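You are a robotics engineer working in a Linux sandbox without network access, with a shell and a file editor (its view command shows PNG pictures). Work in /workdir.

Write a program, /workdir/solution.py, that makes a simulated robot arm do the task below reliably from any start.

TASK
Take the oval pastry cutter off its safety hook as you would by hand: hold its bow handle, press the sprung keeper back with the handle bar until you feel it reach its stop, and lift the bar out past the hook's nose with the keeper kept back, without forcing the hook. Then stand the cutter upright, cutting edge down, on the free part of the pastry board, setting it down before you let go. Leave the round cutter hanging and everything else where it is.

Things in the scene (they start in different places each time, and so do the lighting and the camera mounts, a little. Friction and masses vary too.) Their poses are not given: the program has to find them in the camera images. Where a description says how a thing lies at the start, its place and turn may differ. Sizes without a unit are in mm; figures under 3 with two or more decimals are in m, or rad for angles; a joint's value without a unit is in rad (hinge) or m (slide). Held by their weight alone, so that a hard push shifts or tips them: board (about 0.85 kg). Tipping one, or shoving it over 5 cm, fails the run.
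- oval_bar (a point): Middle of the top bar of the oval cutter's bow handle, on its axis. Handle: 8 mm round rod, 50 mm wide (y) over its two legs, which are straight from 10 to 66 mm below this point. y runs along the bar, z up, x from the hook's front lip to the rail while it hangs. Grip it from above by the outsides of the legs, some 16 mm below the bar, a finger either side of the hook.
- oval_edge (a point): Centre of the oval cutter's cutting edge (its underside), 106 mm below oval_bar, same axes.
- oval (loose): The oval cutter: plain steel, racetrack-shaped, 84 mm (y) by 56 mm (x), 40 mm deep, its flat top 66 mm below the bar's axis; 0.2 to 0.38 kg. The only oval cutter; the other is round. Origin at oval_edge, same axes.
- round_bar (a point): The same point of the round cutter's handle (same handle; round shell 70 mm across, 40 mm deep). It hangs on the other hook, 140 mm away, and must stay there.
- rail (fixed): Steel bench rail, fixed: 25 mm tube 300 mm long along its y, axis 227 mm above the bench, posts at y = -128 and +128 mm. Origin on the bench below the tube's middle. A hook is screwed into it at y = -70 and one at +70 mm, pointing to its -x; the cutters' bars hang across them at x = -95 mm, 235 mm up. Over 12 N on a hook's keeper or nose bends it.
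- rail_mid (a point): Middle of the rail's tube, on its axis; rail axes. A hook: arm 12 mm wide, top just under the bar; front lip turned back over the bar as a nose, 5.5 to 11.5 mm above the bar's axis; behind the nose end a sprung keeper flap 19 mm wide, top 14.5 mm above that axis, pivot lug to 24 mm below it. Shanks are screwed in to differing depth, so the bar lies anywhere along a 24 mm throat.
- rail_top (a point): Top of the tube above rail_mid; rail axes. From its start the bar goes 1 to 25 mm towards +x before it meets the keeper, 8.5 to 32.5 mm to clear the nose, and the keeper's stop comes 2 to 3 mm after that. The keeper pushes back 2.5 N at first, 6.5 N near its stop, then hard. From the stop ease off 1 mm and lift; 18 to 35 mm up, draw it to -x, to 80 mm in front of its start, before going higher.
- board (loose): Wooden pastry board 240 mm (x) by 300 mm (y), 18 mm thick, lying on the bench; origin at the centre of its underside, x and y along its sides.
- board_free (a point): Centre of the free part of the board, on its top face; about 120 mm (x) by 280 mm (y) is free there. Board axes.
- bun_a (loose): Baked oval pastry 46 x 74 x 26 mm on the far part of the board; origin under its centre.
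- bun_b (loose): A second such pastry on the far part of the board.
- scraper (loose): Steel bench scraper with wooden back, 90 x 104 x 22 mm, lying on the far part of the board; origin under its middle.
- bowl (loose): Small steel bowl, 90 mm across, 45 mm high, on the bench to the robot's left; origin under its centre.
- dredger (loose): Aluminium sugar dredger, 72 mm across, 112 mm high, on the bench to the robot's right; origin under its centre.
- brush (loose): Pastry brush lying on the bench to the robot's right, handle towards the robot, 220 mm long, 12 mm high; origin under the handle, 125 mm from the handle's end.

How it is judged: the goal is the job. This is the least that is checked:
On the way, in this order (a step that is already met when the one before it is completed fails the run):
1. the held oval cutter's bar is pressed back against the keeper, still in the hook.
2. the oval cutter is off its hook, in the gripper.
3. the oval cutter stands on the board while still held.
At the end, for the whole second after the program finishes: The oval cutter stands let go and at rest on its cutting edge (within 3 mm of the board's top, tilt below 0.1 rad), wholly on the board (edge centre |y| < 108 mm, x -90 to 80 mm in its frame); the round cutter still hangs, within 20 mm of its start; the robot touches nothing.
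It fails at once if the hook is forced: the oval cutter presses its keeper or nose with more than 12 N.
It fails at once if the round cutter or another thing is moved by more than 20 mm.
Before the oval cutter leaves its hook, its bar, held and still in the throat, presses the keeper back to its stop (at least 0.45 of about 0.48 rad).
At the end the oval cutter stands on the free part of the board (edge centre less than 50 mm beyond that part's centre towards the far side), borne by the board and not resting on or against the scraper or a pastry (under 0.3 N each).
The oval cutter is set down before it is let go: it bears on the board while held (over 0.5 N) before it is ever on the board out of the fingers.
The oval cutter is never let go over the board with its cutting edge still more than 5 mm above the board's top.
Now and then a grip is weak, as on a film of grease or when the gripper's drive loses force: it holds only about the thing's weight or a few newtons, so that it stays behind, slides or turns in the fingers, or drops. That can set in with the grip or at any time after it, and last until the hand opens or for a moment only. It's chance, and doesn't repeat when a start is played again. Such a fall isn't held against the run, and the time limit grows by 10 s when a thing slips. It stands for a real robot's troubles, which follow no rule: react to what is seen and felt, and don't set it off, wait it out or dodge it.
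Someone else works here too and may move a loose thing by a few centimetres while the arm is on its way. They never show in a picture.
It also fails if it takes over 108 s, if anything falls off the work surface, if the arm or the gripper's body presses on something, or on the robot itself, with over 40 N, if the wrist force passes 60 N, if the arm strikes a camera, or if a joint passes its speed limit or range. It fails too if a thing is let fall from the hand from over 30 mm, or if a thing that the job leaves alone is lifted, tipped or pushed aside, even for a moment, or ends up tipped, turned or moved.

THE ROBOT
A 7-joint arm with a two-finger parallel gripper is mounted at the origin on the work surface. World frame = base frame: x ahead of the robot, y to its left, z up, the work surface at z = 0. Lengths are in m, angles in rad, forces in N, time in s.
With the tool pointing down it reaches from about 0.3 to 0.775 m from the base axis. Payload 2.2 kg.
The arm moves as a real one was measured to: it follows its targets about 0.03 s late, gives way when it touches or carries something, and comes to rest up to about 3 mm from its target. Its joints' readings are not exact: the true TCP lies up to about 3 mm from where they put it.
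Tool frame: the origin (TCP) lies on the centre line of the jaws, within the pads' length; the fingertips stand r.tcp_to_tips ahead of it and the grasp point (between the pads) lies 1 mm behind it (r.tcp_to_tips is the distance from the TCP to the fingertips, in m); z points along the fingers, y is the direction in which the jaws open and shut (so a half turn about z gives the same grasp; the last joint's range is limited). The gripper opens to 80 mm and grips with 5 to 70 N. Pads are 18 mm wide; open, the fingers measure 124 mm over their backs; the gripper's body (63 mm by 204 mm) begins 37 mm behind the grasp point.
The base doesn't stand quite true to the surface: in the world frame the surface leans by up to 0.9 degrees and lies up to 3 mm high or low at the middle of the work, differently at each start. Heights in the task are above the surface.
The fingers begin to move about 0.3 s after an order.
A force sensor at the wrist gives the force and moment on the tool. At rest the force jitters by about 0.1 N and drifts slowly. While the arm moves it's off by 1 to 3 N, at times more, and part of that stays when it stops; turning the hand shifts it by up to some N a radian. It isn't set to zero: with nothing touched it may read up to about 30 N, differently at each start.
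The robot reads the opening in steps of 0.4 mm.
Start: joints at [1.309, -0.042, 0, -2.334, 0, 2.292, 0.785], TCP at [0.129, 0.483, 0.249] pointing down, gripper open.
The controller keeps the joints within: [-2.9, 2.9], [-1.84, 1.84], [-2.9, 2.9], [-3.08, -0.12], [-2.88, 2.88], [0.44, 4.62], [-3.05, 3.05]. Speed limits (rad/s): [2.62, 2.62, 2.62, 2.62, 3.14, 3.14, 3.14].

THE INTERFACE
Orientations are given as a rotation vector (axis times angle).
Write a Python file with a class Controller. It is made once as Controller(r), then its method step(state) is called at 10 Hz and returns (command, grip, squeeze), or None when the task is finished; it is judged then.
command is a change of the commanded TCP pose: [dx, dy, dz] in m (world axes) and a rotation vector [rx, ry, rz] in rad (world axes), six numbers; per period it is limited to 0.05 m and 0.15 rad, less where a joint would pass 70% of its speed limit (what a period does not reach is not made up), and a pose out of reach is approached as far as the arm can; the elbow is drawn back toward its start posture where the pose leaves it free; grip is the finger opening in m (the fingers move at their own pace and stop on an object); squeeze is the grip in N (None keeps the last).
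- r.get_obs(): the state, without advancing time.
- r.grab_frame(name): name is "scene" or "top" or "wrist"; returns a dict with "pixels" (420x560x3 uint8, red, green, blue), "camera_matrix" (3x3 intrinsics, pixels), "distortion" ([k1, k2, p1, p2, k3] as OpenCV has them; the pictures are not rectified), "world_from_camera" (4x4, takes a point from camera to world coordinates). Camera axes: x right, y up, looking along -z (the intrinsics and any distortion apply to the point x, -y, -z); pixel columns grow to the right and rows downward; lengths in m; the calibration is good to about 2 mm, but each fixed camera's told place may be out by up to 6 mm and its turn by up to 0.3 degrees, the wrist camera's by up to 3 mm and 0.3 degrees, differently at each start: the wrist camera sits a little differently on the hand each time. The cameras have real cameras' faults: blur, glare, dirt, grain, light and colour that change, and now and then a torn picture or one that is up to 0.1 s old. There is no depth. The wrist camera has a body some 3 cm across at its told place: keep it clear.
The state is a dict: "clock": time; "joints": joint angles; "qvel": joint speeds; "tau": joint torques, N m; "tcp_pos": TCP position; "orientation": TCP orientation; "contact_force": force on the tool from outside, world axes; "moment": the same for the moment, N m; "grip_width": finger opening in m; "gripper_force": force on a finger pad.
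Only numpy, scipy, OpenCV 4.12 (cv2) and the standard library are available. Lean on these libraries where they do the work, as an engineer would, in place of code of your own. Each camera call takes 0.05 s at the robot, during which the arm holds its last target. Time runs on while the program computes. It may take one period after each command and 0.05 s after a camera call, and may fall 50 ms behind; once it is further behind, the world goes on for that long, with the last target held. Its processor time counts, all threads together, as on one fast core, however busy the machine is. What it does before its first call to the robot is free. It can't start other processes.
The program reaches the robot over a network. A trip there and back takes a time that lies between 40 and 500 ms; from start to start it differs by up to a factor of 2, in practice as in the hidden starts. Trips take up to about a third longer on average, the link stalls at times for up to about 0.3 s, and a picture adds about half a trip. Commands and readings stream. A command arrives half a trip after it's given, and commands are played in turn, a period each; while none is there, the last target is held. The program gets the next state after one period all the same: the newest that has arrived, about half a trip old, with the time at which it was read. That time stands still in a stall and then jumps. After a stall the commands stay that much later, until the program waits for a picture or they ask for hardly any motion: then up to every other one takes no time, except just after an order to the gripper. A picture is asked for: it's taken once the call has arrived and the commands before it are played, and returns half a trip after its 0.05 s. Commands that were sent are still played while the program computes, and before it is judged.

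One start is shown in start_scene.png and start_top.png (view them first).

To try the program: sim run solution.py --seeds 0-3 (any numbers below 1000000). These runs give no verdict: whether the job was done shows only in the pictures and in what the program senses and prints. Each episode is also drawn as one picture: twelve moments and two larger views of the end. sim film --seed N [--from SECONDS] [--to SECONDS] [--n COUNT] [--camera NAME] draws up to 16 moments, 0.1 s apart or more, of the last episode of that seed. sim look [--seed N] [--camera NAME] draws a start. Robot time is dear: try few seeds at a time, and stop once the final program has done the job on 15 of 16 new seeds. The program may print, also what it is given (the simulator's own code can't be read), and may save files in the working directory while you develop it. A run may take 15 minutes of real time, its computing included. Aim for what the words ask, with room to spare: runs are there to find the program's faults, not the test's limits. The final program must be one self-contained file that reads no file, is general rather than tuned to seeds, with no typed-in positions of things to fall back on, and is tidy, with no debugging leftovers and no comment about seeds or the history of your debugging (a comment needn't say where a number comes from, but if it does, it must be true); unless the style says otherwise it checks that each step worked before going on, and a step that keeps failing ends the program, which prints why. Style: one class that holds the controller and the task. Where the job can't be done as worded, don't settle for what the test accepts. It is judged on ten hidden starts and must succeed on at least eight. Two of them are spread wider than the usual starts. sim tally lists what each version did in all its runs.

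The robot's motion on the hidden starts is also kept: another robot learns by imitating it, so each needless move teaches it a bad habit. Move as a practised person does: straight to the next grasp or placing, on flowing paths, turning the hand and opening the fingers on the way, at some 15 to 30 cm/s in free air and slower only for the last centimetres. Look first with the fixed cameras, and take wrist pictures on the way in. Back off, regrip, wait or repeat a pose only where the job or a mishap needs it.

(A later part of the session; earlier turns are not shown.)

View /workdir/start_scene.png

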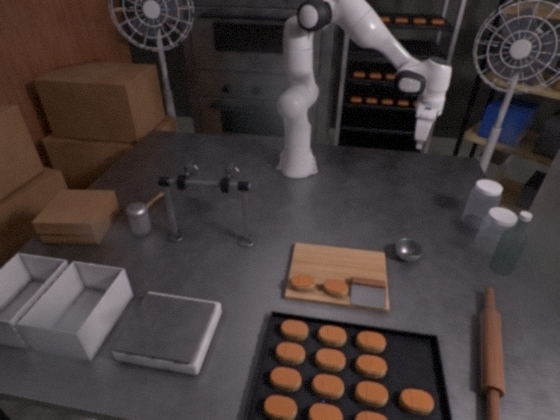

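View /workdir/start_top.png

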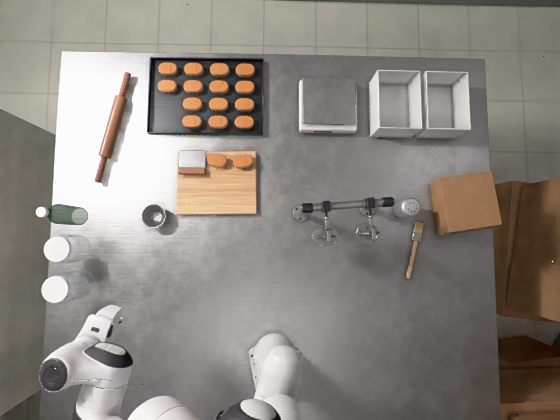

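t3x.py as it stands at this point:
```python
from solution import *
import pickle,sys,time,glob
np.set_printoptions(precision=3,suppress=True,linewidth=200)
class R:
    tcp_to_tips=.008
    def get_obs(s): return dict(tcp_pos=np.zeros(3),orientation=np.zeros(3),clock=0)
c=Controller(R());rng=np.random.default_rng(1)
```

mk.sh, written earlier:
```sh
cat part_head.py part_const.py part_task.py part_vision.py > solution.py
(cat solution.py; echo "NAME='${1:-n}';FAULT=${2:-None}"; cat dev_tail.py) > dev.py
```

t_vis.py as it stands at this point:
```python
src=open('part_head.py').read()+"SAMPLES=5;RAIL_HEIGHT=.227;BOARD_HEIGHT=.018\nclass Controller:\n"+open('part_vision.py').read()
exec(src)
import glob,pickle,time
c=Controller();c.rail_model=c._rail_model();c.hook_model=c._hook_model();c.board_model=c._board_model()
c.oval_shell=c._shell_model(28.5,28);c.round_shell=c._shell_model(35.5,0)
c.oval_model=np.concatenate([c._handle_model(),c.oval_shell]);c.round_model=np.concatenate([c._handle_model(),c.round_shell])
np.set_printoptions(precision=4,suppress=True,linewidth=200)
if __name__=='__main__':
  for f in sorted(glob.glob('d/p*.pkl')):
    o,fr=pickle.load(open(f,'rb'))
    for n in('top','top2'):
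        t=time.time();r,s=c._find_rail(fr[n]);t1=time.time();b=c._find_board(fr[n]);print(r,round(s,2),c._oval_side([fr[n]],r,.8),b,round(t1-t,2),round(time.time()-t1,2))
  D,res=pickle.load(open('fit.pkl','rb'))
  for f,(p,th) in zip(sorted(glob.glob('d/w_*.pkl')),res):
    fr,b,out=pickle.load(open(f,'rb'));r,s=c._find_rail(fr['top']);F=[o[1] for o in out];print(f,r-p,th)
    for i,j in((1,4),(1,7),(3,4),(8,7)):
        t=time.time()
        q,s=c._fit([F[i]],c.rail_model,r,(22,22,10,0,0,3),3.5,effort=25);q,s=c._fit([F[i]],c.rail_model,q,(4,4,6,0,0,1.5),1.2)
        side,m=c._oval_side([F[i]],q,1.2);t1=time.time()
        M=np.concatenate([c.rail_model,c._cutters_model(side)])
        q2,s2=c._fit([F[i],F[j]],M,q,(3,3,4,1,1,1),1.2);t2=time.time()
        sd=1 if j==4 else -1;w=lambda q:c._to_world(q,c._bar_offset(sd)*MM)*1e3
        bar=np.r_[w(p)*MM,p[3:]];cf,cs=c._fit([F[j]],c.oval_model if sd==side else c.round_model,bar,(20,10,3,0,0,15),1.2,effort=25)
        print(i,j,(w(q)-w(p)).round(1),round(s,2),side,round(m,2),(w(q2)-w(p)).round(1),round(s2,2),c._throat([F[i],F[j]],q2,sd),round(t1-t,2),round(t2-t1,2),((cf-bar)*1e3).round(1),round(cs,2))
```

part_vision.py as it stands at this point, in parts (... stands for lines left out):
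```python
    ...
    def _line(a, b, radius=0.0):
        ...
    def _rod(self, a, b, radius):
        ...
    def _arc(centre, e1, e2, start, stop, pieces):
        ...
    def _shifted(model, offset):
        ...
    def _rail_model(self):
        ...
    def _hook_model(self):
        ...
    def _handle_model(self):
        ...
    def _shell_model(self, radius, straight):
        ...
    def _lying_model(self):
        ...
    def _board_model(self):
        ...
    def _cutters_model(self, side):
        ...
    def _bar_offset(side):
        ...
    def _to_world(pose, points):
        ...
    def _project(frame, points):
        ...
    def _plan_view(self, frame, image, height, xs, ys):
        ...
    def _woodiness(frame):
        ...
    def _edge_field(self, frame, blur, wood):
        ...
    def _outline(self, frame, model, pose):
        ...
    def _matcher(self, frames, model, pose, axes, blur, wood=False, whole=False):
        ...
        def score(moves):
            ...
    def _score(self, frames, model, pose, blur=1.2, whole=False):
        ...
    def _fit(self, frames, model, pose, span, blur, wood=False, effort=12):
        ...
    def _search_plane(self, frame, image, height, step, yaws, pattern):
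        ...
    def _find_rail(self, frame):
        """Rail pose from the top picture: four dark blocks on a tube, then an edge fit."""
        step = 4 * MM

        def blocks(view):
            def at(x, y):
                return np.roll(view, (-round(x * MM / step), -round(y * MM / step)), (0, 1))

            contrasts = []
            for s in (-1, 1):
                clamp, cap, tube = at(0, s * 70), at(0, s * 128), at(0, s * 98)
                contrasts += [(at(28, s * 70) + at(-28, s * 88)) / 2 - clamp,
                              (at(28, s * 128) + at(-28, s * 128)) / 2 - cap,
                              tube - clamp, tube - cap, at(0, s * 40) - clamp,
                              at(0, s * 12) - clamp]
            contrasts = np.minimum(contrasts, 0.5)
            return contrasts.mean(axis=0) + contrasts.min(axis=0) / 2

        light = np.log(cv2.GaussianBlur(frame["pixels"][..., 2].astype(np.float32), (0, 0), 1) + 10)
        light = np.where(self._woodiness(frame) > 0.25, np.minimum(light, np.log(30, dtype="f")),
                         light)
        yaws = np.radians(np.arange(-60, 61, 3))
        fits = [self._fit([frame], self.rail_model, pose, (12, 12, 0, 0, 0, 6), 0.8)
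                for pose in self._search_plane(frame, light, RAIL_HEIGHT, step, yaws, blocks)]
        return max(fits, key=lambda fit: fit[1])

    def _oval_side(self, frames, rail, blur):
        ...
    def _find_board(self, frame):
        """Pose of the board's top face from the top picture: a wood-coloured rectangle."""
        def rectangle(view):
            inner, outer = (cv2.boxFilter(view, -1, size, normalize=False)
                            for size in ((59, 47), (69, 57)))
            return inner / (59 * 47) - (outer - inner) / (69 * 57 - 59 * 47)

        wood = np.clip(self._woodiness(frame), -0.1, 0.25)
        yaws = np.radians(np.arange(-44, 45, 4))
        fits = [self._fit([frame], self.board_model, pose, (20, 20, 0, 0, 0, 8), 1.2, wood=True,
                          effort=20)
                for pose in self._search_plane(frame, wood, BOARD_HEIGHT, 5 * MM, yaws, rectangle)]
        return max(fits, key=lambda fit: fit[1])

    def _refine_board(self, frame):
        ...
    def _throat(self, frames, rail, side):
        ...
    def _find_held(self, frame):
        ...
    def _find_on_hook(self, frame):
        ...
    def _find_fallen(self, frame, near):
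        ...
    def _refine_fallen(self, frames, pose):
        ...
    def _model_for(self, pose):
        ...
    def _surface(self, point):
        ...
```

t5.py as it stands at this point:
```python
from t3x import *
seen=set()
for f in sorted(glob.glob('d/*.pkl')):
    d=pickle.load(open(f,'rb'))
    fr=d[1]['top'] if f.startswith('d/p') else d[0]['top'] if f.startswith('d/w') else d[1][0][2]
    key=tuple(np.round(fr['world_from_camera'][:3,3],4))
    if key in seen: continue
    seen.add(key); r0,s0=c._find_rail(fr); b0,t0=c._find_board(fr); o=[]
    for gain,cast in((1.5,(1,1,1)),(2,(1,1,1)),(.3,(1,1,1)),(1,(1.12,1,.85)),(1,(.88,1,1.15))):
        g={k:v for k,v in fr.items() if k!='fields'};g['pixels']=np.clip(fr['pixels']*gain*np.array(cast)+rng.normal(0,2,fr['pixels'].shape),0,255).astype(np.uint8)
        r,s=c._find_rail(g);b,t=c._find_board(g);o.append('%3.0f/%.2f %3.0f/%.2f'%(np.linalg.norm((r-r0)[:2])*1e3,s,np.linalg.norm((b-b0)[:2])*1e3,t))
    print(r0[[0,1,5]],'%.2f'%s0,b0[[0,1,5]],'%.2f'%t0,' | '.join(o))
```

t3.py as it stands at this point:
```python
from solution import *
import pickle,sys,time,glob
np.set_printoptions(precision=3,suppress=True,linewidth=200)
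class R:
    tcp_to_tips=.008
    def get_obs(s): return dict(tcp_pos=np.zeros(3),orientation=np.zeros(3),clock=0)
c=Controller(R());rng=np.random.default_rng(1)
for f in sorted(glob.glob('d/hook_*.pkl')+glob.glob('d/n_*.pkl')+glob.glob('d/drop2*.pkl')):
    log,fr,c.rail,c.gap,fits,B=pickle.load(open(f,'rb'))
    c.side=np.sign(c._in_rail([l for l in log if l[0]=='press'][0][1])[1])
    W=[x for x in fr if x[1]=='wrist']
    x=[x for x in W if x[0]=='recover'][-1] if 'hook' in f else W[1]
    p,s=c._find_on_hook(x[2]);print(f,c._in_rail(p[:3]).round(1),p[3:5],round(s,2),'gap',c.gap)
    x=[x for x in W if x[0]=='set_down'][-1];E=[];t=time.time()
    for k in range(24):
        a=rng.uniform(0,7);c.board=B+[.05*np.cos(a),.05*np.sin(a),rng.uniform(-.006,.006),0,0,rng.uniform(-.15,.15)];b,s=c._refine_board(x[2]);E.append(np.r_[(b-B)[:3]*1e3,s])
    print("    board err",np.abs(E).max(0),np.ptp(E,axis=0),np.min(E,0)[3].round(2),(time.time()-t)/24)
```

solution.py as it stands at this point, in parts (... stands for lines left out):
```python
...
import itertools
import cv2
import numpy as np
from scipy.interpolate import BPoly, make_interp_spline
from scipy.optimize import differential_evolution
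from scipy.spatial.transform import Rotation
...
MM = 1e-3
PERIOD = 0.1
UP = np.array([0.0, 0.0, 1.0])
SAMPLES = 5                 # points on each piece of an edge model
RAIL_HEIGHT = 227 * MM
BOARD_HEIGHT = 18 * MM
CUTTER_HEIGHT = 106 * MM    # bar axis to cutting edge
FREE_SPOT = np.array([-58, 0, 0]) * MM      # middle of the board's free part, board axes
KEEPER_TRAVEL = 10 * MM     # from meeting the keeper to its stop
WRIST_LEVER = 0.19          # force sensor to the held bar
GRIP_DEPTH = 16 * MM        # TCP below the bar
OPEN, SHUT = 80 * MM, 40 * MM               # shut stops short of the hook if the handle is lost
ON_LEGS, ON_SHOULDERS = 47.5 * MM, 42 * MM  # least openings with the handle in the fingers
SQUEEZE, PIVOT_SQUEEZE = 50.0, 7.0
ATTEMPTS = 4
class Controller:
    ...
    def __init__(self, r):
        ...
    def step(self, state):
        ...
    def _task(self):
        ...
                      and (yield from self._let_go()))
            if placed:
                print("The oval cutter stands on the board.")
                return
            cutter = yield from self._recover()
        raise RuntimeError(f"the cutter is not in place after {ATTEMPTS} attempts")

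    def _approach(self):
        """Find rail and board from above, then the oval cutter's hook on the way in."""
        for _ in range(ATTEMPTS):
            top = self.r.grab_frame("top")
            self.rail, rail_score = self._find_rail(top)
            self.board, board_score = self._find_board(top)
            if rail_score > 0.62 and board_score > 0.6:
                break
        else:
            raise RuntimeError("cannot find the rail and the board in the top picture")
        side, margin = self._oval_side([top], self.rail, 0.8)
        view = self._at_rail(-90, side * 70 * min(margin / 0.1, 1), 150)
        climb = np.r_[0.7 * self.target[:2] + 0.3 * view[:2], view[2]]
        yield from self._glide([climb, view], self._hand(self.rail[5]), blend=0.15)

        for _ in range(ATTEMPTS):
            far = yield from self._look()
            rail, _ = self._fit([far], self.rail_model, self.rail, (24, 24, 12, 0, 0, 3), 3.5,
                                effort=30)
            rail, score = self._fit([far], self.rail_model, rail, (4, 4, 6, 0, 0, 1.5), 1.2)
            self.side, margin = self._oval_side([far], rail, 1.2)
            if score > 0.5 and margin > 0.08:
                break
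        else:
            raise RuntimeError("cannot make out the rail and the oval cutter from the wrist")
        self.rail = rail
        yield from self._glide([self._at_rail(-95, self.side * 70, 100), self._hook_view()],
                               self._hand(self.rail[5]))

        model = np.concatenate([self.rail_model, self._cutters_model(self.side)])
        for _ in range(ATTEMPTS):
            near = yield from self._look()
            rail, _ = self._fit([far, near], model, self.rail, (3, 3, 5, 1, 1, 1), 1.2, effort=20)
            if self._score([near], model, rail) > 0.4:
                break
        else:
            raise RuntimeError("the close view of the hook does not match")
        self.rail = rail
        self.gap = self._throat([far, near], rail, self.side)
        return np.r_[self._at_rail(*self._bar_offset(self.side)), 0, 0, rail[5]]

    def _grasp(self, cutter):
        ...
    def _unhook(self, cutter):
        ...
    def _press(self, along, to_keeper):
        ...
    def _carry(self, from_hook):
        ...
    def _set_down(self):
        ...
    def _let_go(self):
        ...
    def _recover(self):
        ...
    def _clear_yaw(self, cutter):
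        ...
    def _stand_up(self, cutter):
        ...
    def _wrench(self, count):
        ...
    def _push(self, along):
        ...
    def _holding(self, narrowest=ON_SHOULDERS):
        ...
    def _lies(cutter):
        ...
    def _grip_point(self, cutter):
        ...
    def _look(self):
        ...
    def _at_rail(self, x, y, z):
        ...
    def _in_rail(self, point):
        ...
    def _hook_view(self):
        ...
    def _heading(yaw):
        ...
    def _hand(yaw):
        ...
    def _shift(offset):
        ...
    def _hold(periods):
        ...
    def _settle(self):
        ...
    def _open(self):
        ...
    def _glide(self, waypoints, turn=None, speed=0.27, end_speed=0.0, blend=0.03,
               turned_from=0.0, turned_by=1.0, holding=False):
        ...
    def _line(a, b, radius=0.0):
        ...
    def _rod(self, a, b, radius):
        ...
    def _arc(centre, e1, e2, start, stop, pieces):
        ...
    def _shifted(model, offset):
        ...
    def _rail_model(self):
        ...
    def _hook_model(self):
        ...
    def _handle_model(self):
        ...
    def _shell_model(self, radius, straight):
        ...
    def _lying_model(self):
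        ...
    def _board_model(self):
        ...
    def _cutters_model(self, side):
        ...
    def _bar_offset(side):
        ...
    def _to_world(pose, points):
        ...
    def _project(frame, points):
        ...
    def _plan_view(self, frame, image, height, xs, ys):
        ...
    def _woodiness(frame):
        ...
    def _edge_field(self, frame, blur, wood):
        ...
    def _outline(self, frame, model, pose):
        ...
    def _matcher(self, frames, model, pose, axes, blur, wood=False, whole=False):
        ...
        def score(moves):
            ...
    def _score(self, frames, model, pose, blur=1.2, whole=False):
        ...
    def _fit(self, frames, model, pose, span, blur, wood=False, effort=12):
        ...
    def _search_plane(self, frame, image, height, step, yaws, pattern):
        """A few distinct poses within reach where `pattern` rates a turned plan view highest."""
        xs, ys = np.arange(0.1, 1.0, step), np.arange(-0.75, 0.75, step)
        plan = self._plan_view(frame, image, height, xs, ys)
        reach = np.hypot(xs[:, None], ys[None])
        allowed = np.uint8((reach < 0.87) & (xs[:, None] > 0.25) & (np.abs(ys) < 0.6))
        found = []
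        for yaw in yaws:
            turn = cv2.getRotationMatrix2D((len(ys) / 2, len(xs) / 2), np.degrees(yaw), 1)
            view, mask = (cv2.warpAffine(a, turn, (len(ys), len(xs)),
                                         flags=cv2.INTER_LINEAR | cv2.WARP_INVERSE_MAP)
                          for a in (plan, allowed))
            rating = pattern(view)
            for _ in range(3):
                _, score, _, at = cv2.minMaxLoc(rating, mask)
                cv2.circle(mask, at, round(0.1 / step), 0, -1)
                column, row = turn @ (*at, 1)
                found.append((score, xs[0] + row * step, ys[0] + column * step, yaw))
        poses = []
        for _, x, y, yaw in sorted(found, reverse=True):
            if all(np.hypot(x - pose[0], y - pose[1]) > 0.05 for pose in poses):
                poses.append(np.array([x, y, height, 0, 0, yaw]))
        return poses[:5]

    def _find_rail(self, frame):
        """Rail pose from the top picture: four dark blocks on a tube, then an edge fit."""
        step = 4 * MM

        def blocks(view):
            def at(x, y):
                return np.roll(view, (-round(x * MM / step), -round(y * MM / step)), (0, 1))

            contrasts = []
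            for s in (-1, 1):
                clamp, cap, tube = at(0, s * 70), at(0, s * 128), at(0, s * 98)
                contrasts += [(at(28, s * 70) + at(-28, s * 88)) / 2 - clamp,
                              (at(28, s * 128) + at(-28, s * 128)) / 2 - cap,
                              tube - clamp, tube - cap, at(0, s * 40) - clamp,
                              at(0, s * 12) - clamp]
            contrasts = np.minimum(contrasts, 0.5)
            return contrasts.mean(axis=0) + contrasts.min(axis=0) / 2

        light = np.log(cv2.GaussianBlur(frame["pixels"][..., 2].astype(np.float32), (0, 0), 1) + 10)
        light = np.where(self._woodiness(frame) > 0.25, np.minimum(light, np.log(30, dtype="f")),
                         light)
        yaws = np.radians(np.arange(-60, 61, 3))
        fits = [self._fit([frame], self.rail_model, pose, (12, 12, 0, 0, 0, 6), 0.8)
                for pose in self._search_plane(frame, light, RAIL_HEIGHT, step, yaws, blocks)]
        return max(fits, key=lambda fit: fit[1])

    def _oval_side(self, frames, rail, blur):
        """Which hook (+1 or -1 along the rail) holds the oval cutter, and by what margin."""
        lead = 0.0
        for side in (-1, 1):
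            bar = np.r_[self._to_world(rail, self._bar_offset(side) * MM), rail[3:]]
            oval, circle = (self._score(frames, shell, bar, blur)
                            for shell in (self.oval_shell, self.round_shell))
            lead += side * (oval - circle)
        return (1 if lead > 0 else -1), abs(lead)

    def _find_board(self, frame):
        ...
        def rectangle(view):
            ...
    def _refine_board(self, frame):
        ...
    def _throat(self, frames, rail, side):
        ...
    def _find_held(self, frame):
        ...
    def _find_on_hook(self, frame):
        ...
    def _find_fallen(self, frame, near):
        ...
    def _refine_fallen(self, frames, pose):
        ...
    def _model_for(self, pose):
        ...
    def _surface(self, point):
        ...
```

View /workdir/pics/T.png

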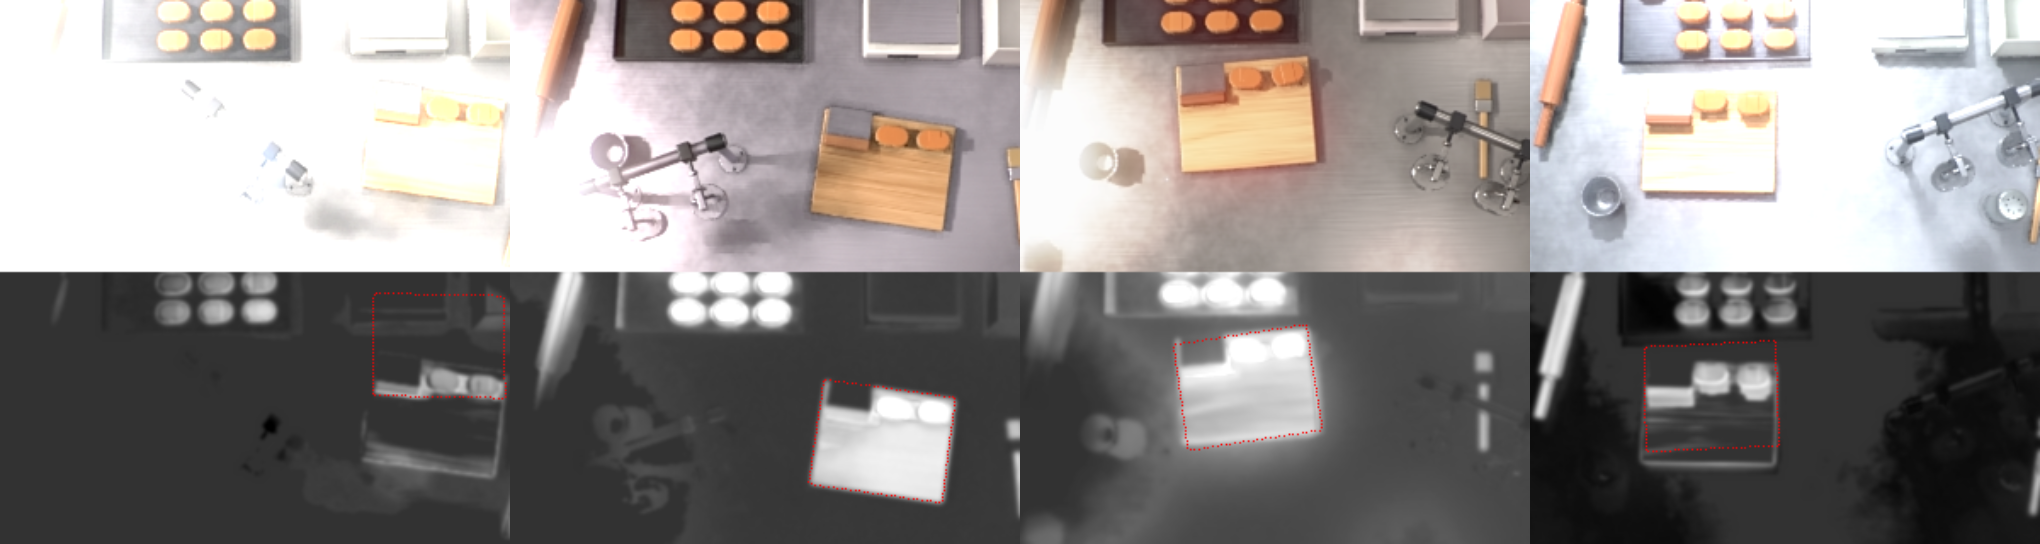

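```bash
cd /workdir; python3 - <<'E'
s=open('part_vision.py').read()
def rep(a,b):
    global s
    assert a in s,a
    s=s.replace(a,b)
a=s.index("        fits = [self._fit([frame], self.board_model, pose, (20, 20"); b=s.index("        return max(fits",a)
s=s[:a]+'''        fits = []
        for pose in self._search_plane(frame, wood, BOARD_HEIGHT, 5 * MM, yaws, rectangle):
            for span, blur in (((25, 25, 0, 0, 0, 12), 2.5), ((8, 8, 0, 0, 0, 4), 1.2)):
                pose, score = self._fit([frame], self.board_model, pose, span, blur, wood=True)
            fits.append((pose, score))
'''+s[b:]
rep("Rail pose from the top picture:","Rail pose from a fixed camera:");rep("top face from the top picture:","top face from a fixed camera:")
open('part_vision.py','w').write(s)
E
sh mk.sh; sed -i 's/(2,(1,1,1)),/(1.25,(1,1,1)),/' t5.py; OMP_NUM_THREADS=1 python3 t5.py;  OMP_NUM_THREADS=1 python3 - <<'E'
from t3x import *
for f in sorted(glob.glob('d/p*.pkl')):
    o,fr=pickle.load(open(f,'rb'))
    r,s=c._find_rail(fr['top']);b,t=c._find_board(fr['top']);r2,s2=c._find_rail(fr['scene']);b2,t2=c._find_board(fr['scene'])
    print((r2-r)[[0,1,5]],round(s2,2),(b2-b)[[0,1,5]],round(t2,2))
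E
```

```text
[0.585 0.233 0.3  ] 1.06 [ 0.599 -0.253 -0.045] 0.96   0/1.06   0/1.02 |   0/1.05   1/0.98 |   0/0.98   1/0.94 |   0/1.04   0/0.95 |   0/1.04   1/0.96
[ 0.606  0.132 -0.658] 0.91 [ 0.612 -0.273 -0.137] 0.98 601/0.53 161/0.34 | 262/0.42   6/0.72 |   0/0.87   2/0.83 |   0/0.90   1/0.97 |   0/0.90   2/0.88
[ 0.677  0.191 -0.18 ] 0.94 [ 0.577 -0.186  0.141] 1.02   0/0.95   0/1.05 |   0/0.94   1/1.05 |   0/0.88   1/0.97 |   0/0.94   0/1.02 |   0/0.93   0/1.01
[ 0.684 -0.229  0.222] 0.98 [0.642 0.203 0.169] 0.95   0/1.04   8/0.62 |   0/0.99   3/0.84 |   0/0.96   2/0.87 |   0/0.98   1/0.92 |   0/0.98   4/0.89
[ 0.483 -0.168 -0.147] 1.03 [0.495 0.18  0.143] 0.97   0/1.03   2/1.02 |   0/1.02   1/1.01 |   0/0.95   0/0.94 |   0/1.02   1/0.94 |   0/1.02   0/0.98
[ 0.543  0.262 -0.359] 0.85 [ 0.514 -0.088  0.097] 0.92   0/0.86   1/0.95 |   0/0.85   1/0.92 |   0/0.78   1/0.88 |   0/0.84   0/0.91 |   0/0.84   0/0.91
[0.571 0.291 0.262] 0.96 [ 0.562 -0.172 -0.174] 0.97   0/0.97   2/1.04 |   0/0.97   1/1.00 |   0/0.93   1/0.94 |   0/0.96   1/0.96 |   0/0.96   0/0.97
[ 0.638 -0.263  0.33 ] 0.91 [ 0.627  0.289 -0.029] 0.99   0/0.90  35/0.36 |   0/0.91   4/0.92 |   0/0.85   3/0.89 |   0/0.91   0/0.94 |   0/0.90   2/0.98
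[ 0.51   0.15  -0.456] 1.09 [ 0.52  -0.295 -0.058] 0.98   0/1.09   2/1.02 |   0/1.09   1/0.99 |   0/1.03   0/0.95 |   0/1.08   0/0.97 |   0/1.08   1/0.97
[ 0.586 -0.039  0.448] 0.96 [ 0.646  0.271 -0.199] 0.89   0/0.96   1/0.93 |   0/0.95   1/0.91 |   0/0.90   1/0.86 |   0/0.95   1/0.86 |   0/0.95   2/0.84
[ 0.604 -0.142 -0.006] 1.06 [ 0.59   0.313 -0.14 ] 0.92   0/1.08   1/0.90 |   0/1.06   2/0.97 |   0/1.00   1/0.87 |   0/1.05   1/0.87 |   0/1.05   2/0.96
[ 0.637 -0.114  0.633] 0.97 [0.596 0.205 0.104] 0.94   0/0.98   4/0.87 |   0/0.97   1/0.95 |   0/0.92   1/0.87 |   0/0.97   1/0.89 |   0/0.97   2/0.94
[ 0.472 -0.115  0.049] 1.02 [ 0.521  0.259 -0.12 ] 0.88   0/1.03   3/0.84 |   0/1.02   2/0.92 |   0/0.94   1/0.84 |   0/1.01   1/0.86 |   0/1.01   1/0.89
[0.546 0.324 0.352] 0.91 [ 0.567 -0.134 -0.13 ] 1.01 299/0.47   1/1.04 | 219/0.53   0/1.01 |   0/0.83   0/0.97 |   0/0.89   0/0.98 | 248/0.45   1/1.00
[ 0.567 -0.305 -0.394] 0.96 [0.652 0.175 0.092] 0.76   0/0.99 158/0.53 |   0/0.96   9/0.62 |   0/0.91   6/0.64 |   0/0.95 599/0.24 |   0/0.95   5/0.70
[ 0.645 -0.215  0.266] 1.03 [ 0.61   0.204 -0.185] 0.90   0/1.05   6/0.56 |   0/1.04   2/0.76 |   0/0.98   1/0.81 |   0/1.03   2/0.91 |   0/1.03   3/0.84
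[ 0.688  0.055 -0.48 ] 0.82 [ 0.608 -0.273 -0.062] 0.94   0/0.81   0/1.01 |   0/0.82   0/0.96 |   0/0.79   0/0.92 |   0/0.82   0/0.93 |   0/0.82   1/0.94
[-0.005  0.003 -0.013] 0.68 [0.004 0.012 0.104] 0.66
[-0.025  0.     0.006] 0.66 [-0.034 -0.003  0.033] 0.7
[ 0.009  0.006 -0.004] 0.64 [-0.022  0.018 -0.028] 0.54
[ 0.024 -0.003 -0.056] 0.54 [ 0.03  -0.01  -0.015] 0.78
[-0.012 -0.002 -0.025] 0.59 [-0.023  0.003 -0.08 ] 0.64
[ 0.005 -0.005  0.013] 0.62 [ 0.01  -0.001 -0.   ] 0.77
```

```bash
cd /workdir; python3 - <<'E'
def rep(a,b):
    global s
    assert a in s,a
    s=s.replace(a,b)
s=open('part_vision.py').read()
rep("        return poses[:5]\n","        return poses\n")
rep("step, yaws, blocks)]","step, yaws, blocks)[:12]]");rep("yaws, rectangle):","yaws, rectangle)[:5]:")
rep('"""A few distinct poses within reach where `pattern` rates a turned plan view highest."""','"""Distinct poses within reach where `pattern` rates a turned plan view high, best first."""')
rep("    def _oval_side(",'''    def _refine_rail(self, frame):
        """Rail pose from the wrist, around the fixed camera's estimate."""
        fits = []
        for x, y in ((0, 0), *itertools.product((-0.022, 0.022), repeat=2)):
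            rail = self.rail + (x, y, 0, 0, 0, 0)
            for span, blur in (((18, 18, 12, 0, 0, 4), 3.5), ((4, 4, 6, 0, 0, 1.5), 1.2)):
                rail, score = self._fit([frame], self.rail_model, rail, span, blur, effort=18)
            fits.append((rail, score))
        return max(fits, key=lambda fit: fit[1])

    def _oval_side(''')
open('part_vision.py','w').write(s)
s=open('part_task.py').read()
a=s.index("    def _approach"); b=s.index("        view = self._at_rail(-90")
s=s[:a]+'''    def _survey(self):
        """Find rail and board from above, or from the scene camera if glare hides them there."""
        for camera, least in (("top", 0.62), ("top", 0.62), ("scene", 0.5), ("scene", 0.5)):
            frame = self.r.grab_frame(camera)
            if self.rail is None:
                pose, score = self._find_rail(frame)
                if score > least:
                    self.rail = pose
                    guess = self._oval_side([frame], pose, 0.8)
            if self.board is None:
                pose, score = self._find_board(frame)
                if score > least:
                    self.board = pose
            if self.rail is not None and self.board is not None:
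                return guess
        raise RuntimeError("cannot find the rail and the board with the fixed cameras")

    def _approach(self):
        """Head for the likelier hook, and settle which one and where with the wrist camera."""
        side, margin = self._survey()
'''+s[b:]
a=s.index("            rail, _ = self._fit([far], self.rail_model"); b=s.index("            self.side, margin =")
s=s[:a]+"            rail, score = self._refine_rail(far)\n"+s[b:]
open('part_task.py','w').write(s)
E
sh mk.sh; awk 'length>100{print FILENAME": "FNR}' solution.py; OMP_NUM_THREADS=1 python3 t5.py | cut -c1-150 | awk '{print}' | grep -E "0.606|0.546";  OMP_NUM_THREADS=1 python3 - <<'E'
from t3x import *
for f in sorted(glob.glob('d/hook_*.pkl')+glob.glob('d/n_*.pkl')+glob.glob('d/drop2*.pkl')+glob.glob('d/e_*.pkl')):
    log,fr,R0,*_=pickle.load(open(f,'rb'))
    W=[x[2] for x in fr if x[1]=='wrist']
    if not W: continue
    E=[];t=time.time()
    for k in range(8):
        a=rng.uniform(0,7);d=rng.uniform(0,.035);c.rail=np.r_[R0[:2]+[d*np.cos(a),d*np.sin(a)],.227,0,0,R0[5]+rng.uniform(-.05,.05)];r,s=c._refine_rail(W[0]);E.append([np.linalg.norm((r-R0)[:3])*1e3,s,c._oval_side([W[0]],r,1.2)[1]])
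    print(f,np.max(E,0)[0].round(1),np.min(E,0)[1:],round((time.time()-t)/8,2))
E
```

```text
[ 0.606  0.132 -0.658] 0.91 [ 0.612 -0.273 -0.137] 0.98 601/0.53 161/0.34 |   1/0.84   6/0.72 |   0/0.87   2/0.83 |   0/0.90   1/0.97 |   0/0.90   2/0
[0.546 0.324 0.352] 0.91 [ 0.567 -0.134 -0.13 ] 1.01 219/0.53   1/1.04 | 219/0.53   0/1.01 |   0/0.83   0/0.97 |   0/0.89   0/0.98 | 193/0.49   1/1.00
d/drop2_584_241.pkl 0.4 [0.942 0.502] 0.17
d/drop2_610_135.pkl 0.4 [0.92  0.392] 0.18
d/drop2_675_195.pkl 1.4 [0.861 0.39 ] 0.18
d/drop2_680_-230.pkl 1.0 [0.96  0.452] 0.17
d/e_53_26.pkl 1.3 [0.883 0.508] 0.19
d/e_56_29.pkl 0.5 [0.884 0.205] 0.18
d/e_64_-26.pkl 1.1 [0.719 0.495] 0.17
d/hook_511_152.pkl 1.6 [0.963 0.236] 0.18
d/hook_579_-43.pkl 0.6 [0.941 0.602] 0.18
d/hook_608_-143.pkl 1.7 [0.819 0.372] 0.18
d/hook_639_-119.pkl 0.6 [0.99 0.59] 0.18
d/n_473_-108.pkl 6.3 [0.851 0.295] 0.17
d/n_545_326.pkl 1.8 [0.952 0.448] 0.19
d/n_652_-214.pkl 2.5 [0.73  0.269] 0.17
d/n_687_58.pkl 0.9 [0.903 0.276] 0.17
```

```bash
cd /workdir; python3 - <<'E'
s=open('part_task.py').read()
s=s.replace('''            rail, _ = self._fit([far, near], model, self.rail, (3, 3, 5, 1, 1, 1), 1.2, effort=20)
''','''            rail, _ = self._fit([far, near], model, self.rail, (5, 5, 10, 0, 0, 1.5), 2.0)
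            rail, _ = self._fit([far, near], model, rail, (2, 2, 3, 1, 1, 1), 1.2, effort=20)
''')
open('part_task.py','w').write(s)
E
sh mk.sh; OMP_NUM_THREADS=1 python3 - <<'E'
from t3x import *
for f in sorted(glob.glob('d/hook_*.pkl')+glob.glob('d/n_*.pkl')+glob.glob('d/drop2*.pkl')):
    log,fr,R0,gap,*_=pickle.load(open(f,'rb'))
    W=[x[2] for x in fr if x[1]=='wrist'][:2]
    if not W: continue
    side=c._oval_side(W[:1],R0,1.2)[0];M=np.concatenate([c.rail_model,c._cutters_model(side)]);E=[]
    for k in range(6):
        r=np.r_[R0[:3]+rng.uniform(-1,1,3)*[.003,.003,.008],0,0,R0[5]+rng.uniform(-.01,.01)]
        r,_=c._fit(W,M,r,(5,5,10,0,0,1.5),2.);r,_=c._fit(W,M,r,(2,2,3,1,1,1),1.2,effort=20)
        E.append(np.r_[(c._to_world(r,c._bar_offset(side)*MM)-c._to_world(R0,c._bar_offset(side)*MM))*1e3,(c._throat(W,r,side)-gap)*1e3,1-c._score(W[1:],M,r)])
    print(f,np.abs(E).max(0))
E
sim run solution.py --seeds 200-207
```

```text
d/drop2_584_241.pkl [0.09  0.064 0.24  0.    0.284]
d/drop2_610_135.pkl [0.075 0.133 0.365 0.25  0.429]
d/drop2_675_195.pkl [0.122 0.342 0.509 2.5   0.349]
d/drop2_680_-230.pkl [0.088 0.234 0.08  0.25  0.346]
d/hook_511_152.pkl [0.058 0.131 0.668 0.5   0.44 ]
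d/hook_579_-43.pkl [0.096 0.109 0.892 0.25  0.343]
d/hook_608_-143.pkl [0.135 0.084 0.244 0.25  0.401]
d/hook_639_-119.pkl [0.075 0.083 0.218 0.25  0.376]
d/n_473_-108.pkl [0.084 0.161 0.244 0.25  0.288]
d/n_545_326.pkl [0.093 0.186 0.485 0.25  0.43 ]
d/n_652_-214.pkl [0.091 0.156 0.127 0.25  0.449]
d/n_687_58.pkl [0.363 0.152 0.608 0.25  0.345]
seed 200: ran (24.09 s, 1.3 s of it while the program computed)
  peaks (forces smoothed over 0.04 s; joint_speed as a share of its limit): {'wrist_N': 8.47, 'joint_speed': 0.29}
  printed:
    Keeper's stop felt 10.1 mm after meeting it, at 7.9 N.
    The oval cutter stands on the board.
seed 201: ran (22.98 s, 0.78 s of it while the program computed)
  peaks (forces smoothed over 0.04 s; joint_speed as a share of its limit): {'wrist_N': 9.04, 'joint_speed': 0.33}
  printed:
    Keeper's stop felt 10.1 mm after meeting it, at 8.1 N.
    The oval cutter stands on the board.
seed 202: ran (22.97 s, 1.51 s of it while the program computed)
  peaks (forces smoothed over 0.04 s; joint_speed as a share of its limit): {'wrist_N': 7.91, 'joint_speed': 0.27}
  printed:
    Keeper's stop felt 10.1 mm after meeting it, at 7.5 N.
    The oval cutter stands on the board.
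seed 203: ran (23.89 s, 1.21 s of it while the program computed)
  peaks (forces smoothed over 0.04 s; joint_speed as a share of its limit): {'wrist_N': 8.76, 'joint_speed': 0.34}
  printed:
    Keeper's stop felt 10.0 mm after meeting it, at 7.5 N.
    The oval cutter stands on the board.
seed 204: ran (7.27 s, 1.79 s of it while the program computed)
  peaks (forces smoothed over 0.04 s; joint_speed as a share of its limit): {'wrist_N': 1.02, 'joint_speed': 0.22}
  printed:
    Giving up: cannot make out the rail and the oval cutter from the wrist
seed 205: ran (35.89 s, 1.55 s of it while the program computed)
  peaks (forces smoothed over 0.04 s; joint_speed as a share of its limit): {'wrist_N': 8.11, 'joint_speed': 0.33}
  printed:
    The handle gives way in the fingers before the keeper's stop.
    The handle gives way in the fingers before the keeper's stop.
    Keeper's stop felt 10.2 mm after meeting it, at 8.0 N.
    The oval cutter stands on the board.
seed 206: ran (22.87 s, 0.54 s of it while the program computed)
  peaks (forces smoothed over 0.04 s; joint_speed as a share of its limit): {'wrist_N': 8.46, 'joint_speed': 0.42}
  printed:
    Keeper's stop felt 10.0 mm after meeting it, at 7.8 N.
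    The oval cutter stands on the board.
seed 207: ran (22.07 s, 0.49 s of it while the program computed)
  peaks (forces smoothed over 0.04 s; joint_speed as a share of its limit): {'wrist_N': 10.47, 'joint_speed': 0.31}
  printed:
    Keeper's stop felt 10.1 mm after meeting it, at 7.5 N.
    The oval cutter stands on the board.
seed 200 drawn, picture: /workdir/pics/film_46_200.png
seed 201 drawn, picture: /workdir/pics/film_46_201.png
seed 202 drawn, picture: /workdir/pics/film_46_202.png
seed 203 drawn, picture: /workdir/pics/film_46_203.png
seed 204 drawn, picture: /workdir/pics/film_46_204.png
seed 205 drawn, picture: /workdir/pics/film_46_205.png
seed 206 drawn, picture: /workdir/pics/film_46_206.png
seed 207 drawn, picture: /workdir/pics/film_46_207.png
8 run
```

```bash
cd /workdir; sim film --seed 205 --from 8 --to 23 --n 16 --camera wrist; sim run dev.py --seeds 204; python3 - <<'E'
from t3x import *
import os,mod
f=max(glob.glob('d/n_*.pkl'),key=os.path.getmtime);log,fr,c.rail,*_=pickle.load(open(f,'rb'));print(f,c.rail,[x[1] for x in fr])
print(c._find_rail(fr[0][2]))
x=fr[-1][2];r,s=c._refine_rail(x);print(r,s,c._oval_side([x],r,1.2))
im=cv2.resize(mod.en(x['pixels']),None,fx=1.5,fy=1.5)
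for u in c._outline(x,np.concatenate([c.rail_model,c._cutters_model(1)]),r)[0].reshape(-1,2): cv2.circle(im,tuple((u*1.5).astype(int).tolist()),1,(0,0,255),-1)
R=lambda a:cv2.resize(a[...,::-1],None,fx=1.5,fy=1.5)
cv2.imwrite('pics/T.png',np.vstack([np.hstack([R(fr[0][2]['pixels']),R(x['pixels'])]),np.hstack([im,cv2.resize(mod.en(x['pixels']),None,fx=1.5,fy=1.5)])]))
E
```

View /workdir/pics/T.png

View /workdir/pics/part_4_205.png

```text
picture: /workdir/pics/part_4_205.png
seed 204: ran (6.34 s, 0.84 s of it while the program computed)
  peaks (forces smoothed over 0.04 s; joint_speed as a share of its limit): {'wrist_N': 5.87, 'joint_speed': 0.22}
  printed:
    Giving up: cannot make out the rail and the oval cutter from the wrist
    d/n_652_259.pkl gap 0.0 side -1 {'approach': 29, 'x': 1}
    app:0.28 app:0.34 app:0.33 app:0.28 app:0.46 app:0.39 app:0.28 app:0.32 app:0.97 app:0.36 app:0.26 app:0.31 app:0.29 app:0.28 app:0.31 app:0.38 app:0.22 app:0.30 app:0.28 app:0.27 app:0.37 app:0.22 app:0.29 app:0.28 app:0.32 app:0.37 app:0.22 app:0.29 app:0.28 app:0.30 app:0.37 app:0.23 app:0.30
seed 204 drawn, picture: /workdir/pics/film_47_204.png
1 run
d/n_652_259.pkl [ 0.652  0.26   0.227  0.     0.    -0.099] ['top', 'wrist', 'wrist', 'wrist', 'wrist']
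(array([ 0.652,  0.26 ,  0.227,  0.   ,  0.   , -0.099]), np.float64(0.8231363469904119))
[ 0.625  0.293  0.215  0.     0.    -0.108] 0.37045731977982954 (-1, np.float64(0.11140092478858096))
```

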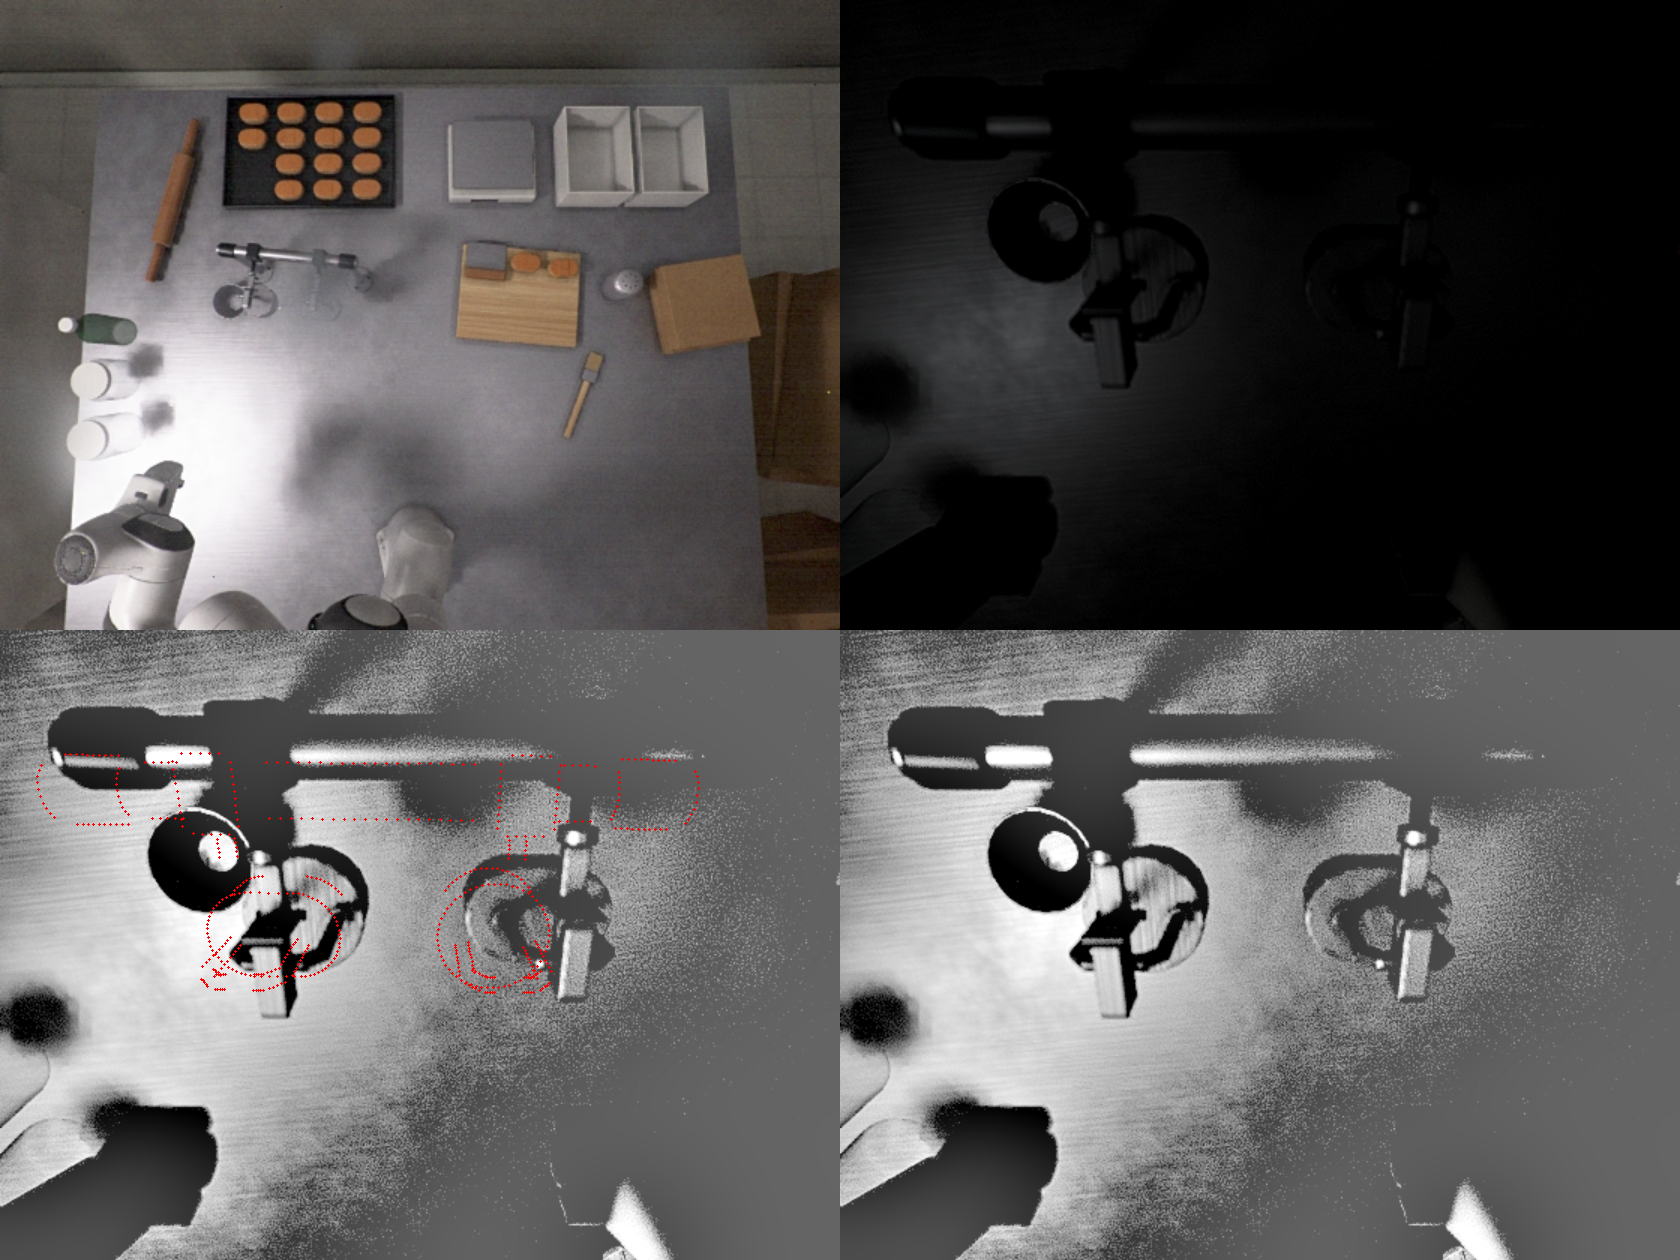

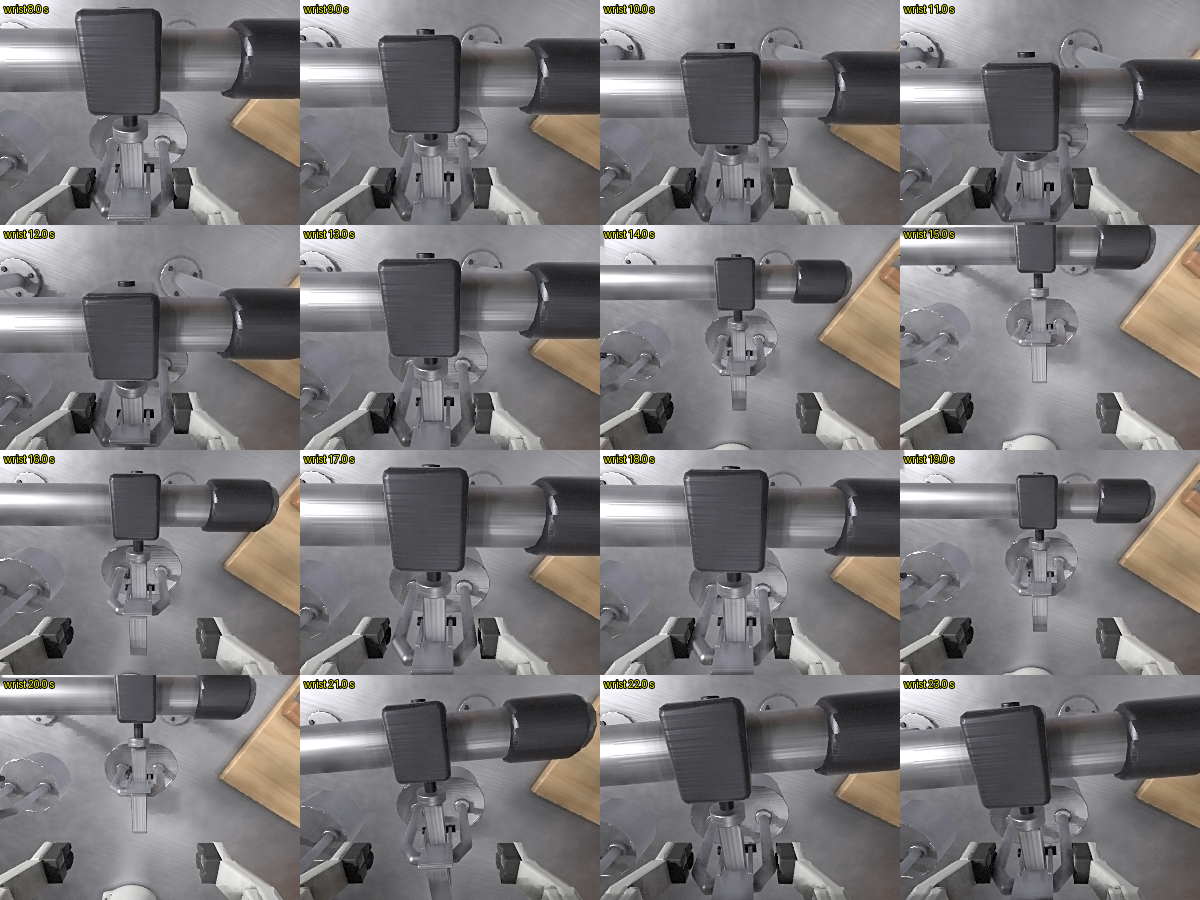

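```bash
cd /workdir; cat > t7.py <<'E'
from t3x import *
log,fr,R0,*_=pickle.load(open('d/n_652_259.pkl','rb'));W=[x[2] for x in fr if x[1]=='wrist']
for l in log: print('%.2f'%l[2]['clock'],l[2]['tcp_pos'],l[2]['contact_force'].round(1))
print([ (w['pixels'].mean().round(2),np.median(w['pixels'])) for w in W])
def mk(off,fl,soft):
    def ef(frame,blur,wood):
        cache=frame.setdefault('fields',{})
        if blur not in cache:
            grey=frame['pixels'].astype(np.float32).mean(2); sm=cv2.GaussianBlur(grey,(0,0),blur); image=np.log(sm+off)
            gx,gy=cv2.Sobel(image,-1,1,0),cv2.Sobel(image,-1,0,1);size=cv2.magnitude(gx,gy)
            sc=.5*size+.7*cv2.blur(size,(25,25))+fl*np.median(size[::4,::4])+1e-4
            cache[blur]=cv2.merge([gx/sc,gy/sc])
        return cache[blur]
    return ef
for off,fl in((4,2),(1,2),(.3,2),(1,1),(.3,1)):
    c._edge_field=mk(off,fl,0)
    for name,F in(('one',dict(W[0])),('avg',dict(W[0],pixels=np.mean([w['pixels'] for w in W],0)))):
        F.pop('fields',None);c.rail=R0;r,s=c._refine_rail(F);o=[((r-R0)[:3]*1e3).round(0),round(s,2)]
        for side in(-1,1):
            M=np.concatenate([c.rail_model,c._cutters_model(side)])
            r,s=c._fit([F],M,R0,(20,20,12,0,0,3),3.,effort=30);r,s=c._fit([F],M,r,(4,4,6,0,0,1.5),1.2);o+=[((r-R0)[:3]*1e3).round(0),round(s,2),round(c._score([F],c.rail_model,r),2),np.round(c._oval_side([F],r,1.2),2)]
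        print(off,fl,name,*o)
E
python3 t7.py
```

```text
0.00 [0.129 0.482 0.249] [ 1.   0.3 -2.6]
0.68 [0.129 0.482 0.249] [ 0.9  0.5 -2.5]
0.75 [0.13  0.482 0.249] [ 0.4  0.6 -2.5]
0.86 [0.133 0.482 0.251] [ 0.9  0.7 -2.9]
0.97 [0.14  0.478 0.257] [ 0.2  1.  -3.1]
1.06 [0.149 0.474 0.267] [ 0.4  1.  -2.6]
1.16 [0.163 0.468 0.28 ] [ 0.8  1.7 -2.6]
1.16 [0.163 0.468 0.28 ] [ 0.8  1.7 -2.6]
1.16 [0.163 0.468 0.28 ] [ 0.8  1.7 -2.6]
1.48 [0.189 0.454 0.309] [-1.4  1.1 -3.3]
1.57 [0.197 0.453 0.313] [-3.2  2.4 -6.1]
1.68 [0.226 0.441 0.335] [ 1.   1.  -1.3]
1.77 [0.248 0.427 0.352] [ 2.   0.1 -0.1]
1.86 [0.265 0.419 0.358] [-0.5  1.1 -3. ]
1.97 [0.288 0.409 0.364] [-0.9  1.  -3.1]
2.05 [0.31  0.399 0.369] [ 1.1 -0.  -2.1]
2.17 [0.34  0.385 0.374] [ 0.4  0.1 -1.1]
2.27 [0.363 0.374 0.376] [-1.   0.5 -2.3]
2.37 [0.385 0.364 0.376] [ 1.2  0.3 -2.1]
2.48 [0.412 0.352 0.376] [ 0.4  0.8 -2.7]
2.58 [0.436 0.341 0.376] [ 0.9  0.4 -1.9]
2.67 [0.459 0.33  0.376] [ 1.5  1.5 -2.2]
2.77 [0.483 0.319 0.376] [ 0.8  0.7 -2.8]
2.88 [0.507 0.308 0.376] [ 1.1 -0.4 -2. ]
2.97 [0.526 0.299 0.376] [ 1.4  0.6 -1.8]
3.07 [0.543 0.292 0.376] [ 0.8 -0.2 -2.4]
3.14 [0.552 0.288 0.376] [ 0.9  0.4 -2.2]
3.77 [0.564 0.284 0.376] [ 0.9  0.1 -2.6]
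4.20 [0.564 0.284 0.376] [ 1.1  0.2 -2.5]
4.65 [0.564 0.284 0.376] [ 1.2  0.6 -2.5]
[(np.float64(8.36), np.float64(0.0)), (np.float64(7.79), np.float64(0.0)), (np.float64(7.91), np.float64(0.0)), (np.float64(8.05), np.float64(0.0))]
4 2 one [-26.  30.  -3.] 0.38 [-10.   8.   5.] 0.58 0.44 [-1.    0.75] [-10.   8.   4.] 0.47 0.44 [-1.    0.74]
4 2 avg [-27.  31.  -9.] 0.39 [-9.  7.  5.] 0.6 0.45 [-1.    0.77] [-9.  7.  5.] 0.48 0.45 [-1.    0.76]
1 2 one [-20.   6.  10.] 0.39 [-10.   8.   4.] 0.6 0.48 [-1.    0.68] [-10.   8.   4.] 0.5 0.49 [-1.    0.67]
1 2 avg [-10.   7.   5.] 0.52 [-9.  7.  4.] 0.62 0.5 [-1.    0.71] [-9.  7.  5.] 0.51 0.51 [-1.   0.7]
0.3 2 one [-10.   9.   4.] 0.54 [-10.   8.   4.] 0.6 0.53 [-1.    0.59] [-10.   8.   4.] 0.51 0.53 [-1.    0.58]
0.3 2 avg [-10.   8.   4.] 0.56 [-9.  7.  4.] 0.62 0.54 [-1.    0.63] [-10.   8.   4.] 0.52 0.55 [-1.    0.61]
1 1 one [-19.  18.  -6.] 0.36 [-10.   8.   4.] 0.65 0.53 [-1.    0.74] [-10.   8.   4.] 0.54 0.54 [-1.    0.72]
1 1 avg [-10.   7.   5.] 0.57 [-9.  7.  5.] 0.66 0.55 [-1.    0.76] [-9.  7.  4.] 0.55 0.55 [-1.    0.75]
0.3 1 one [-10.   8.   4.] 0.58 [-10.   8.   4.] 0.65 0.57 [-1.    0.65] [-10.   8.   4.] 0.55 0.58 [-1.    0.63]
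0.3 1 avg [-9.  8.  4.] 0.6 [-9.  7.  4.] 0.66 0.59 [-1.    0.68] [-9.  8.  4.] 0.56 0.59 [-1.    0.64]
```

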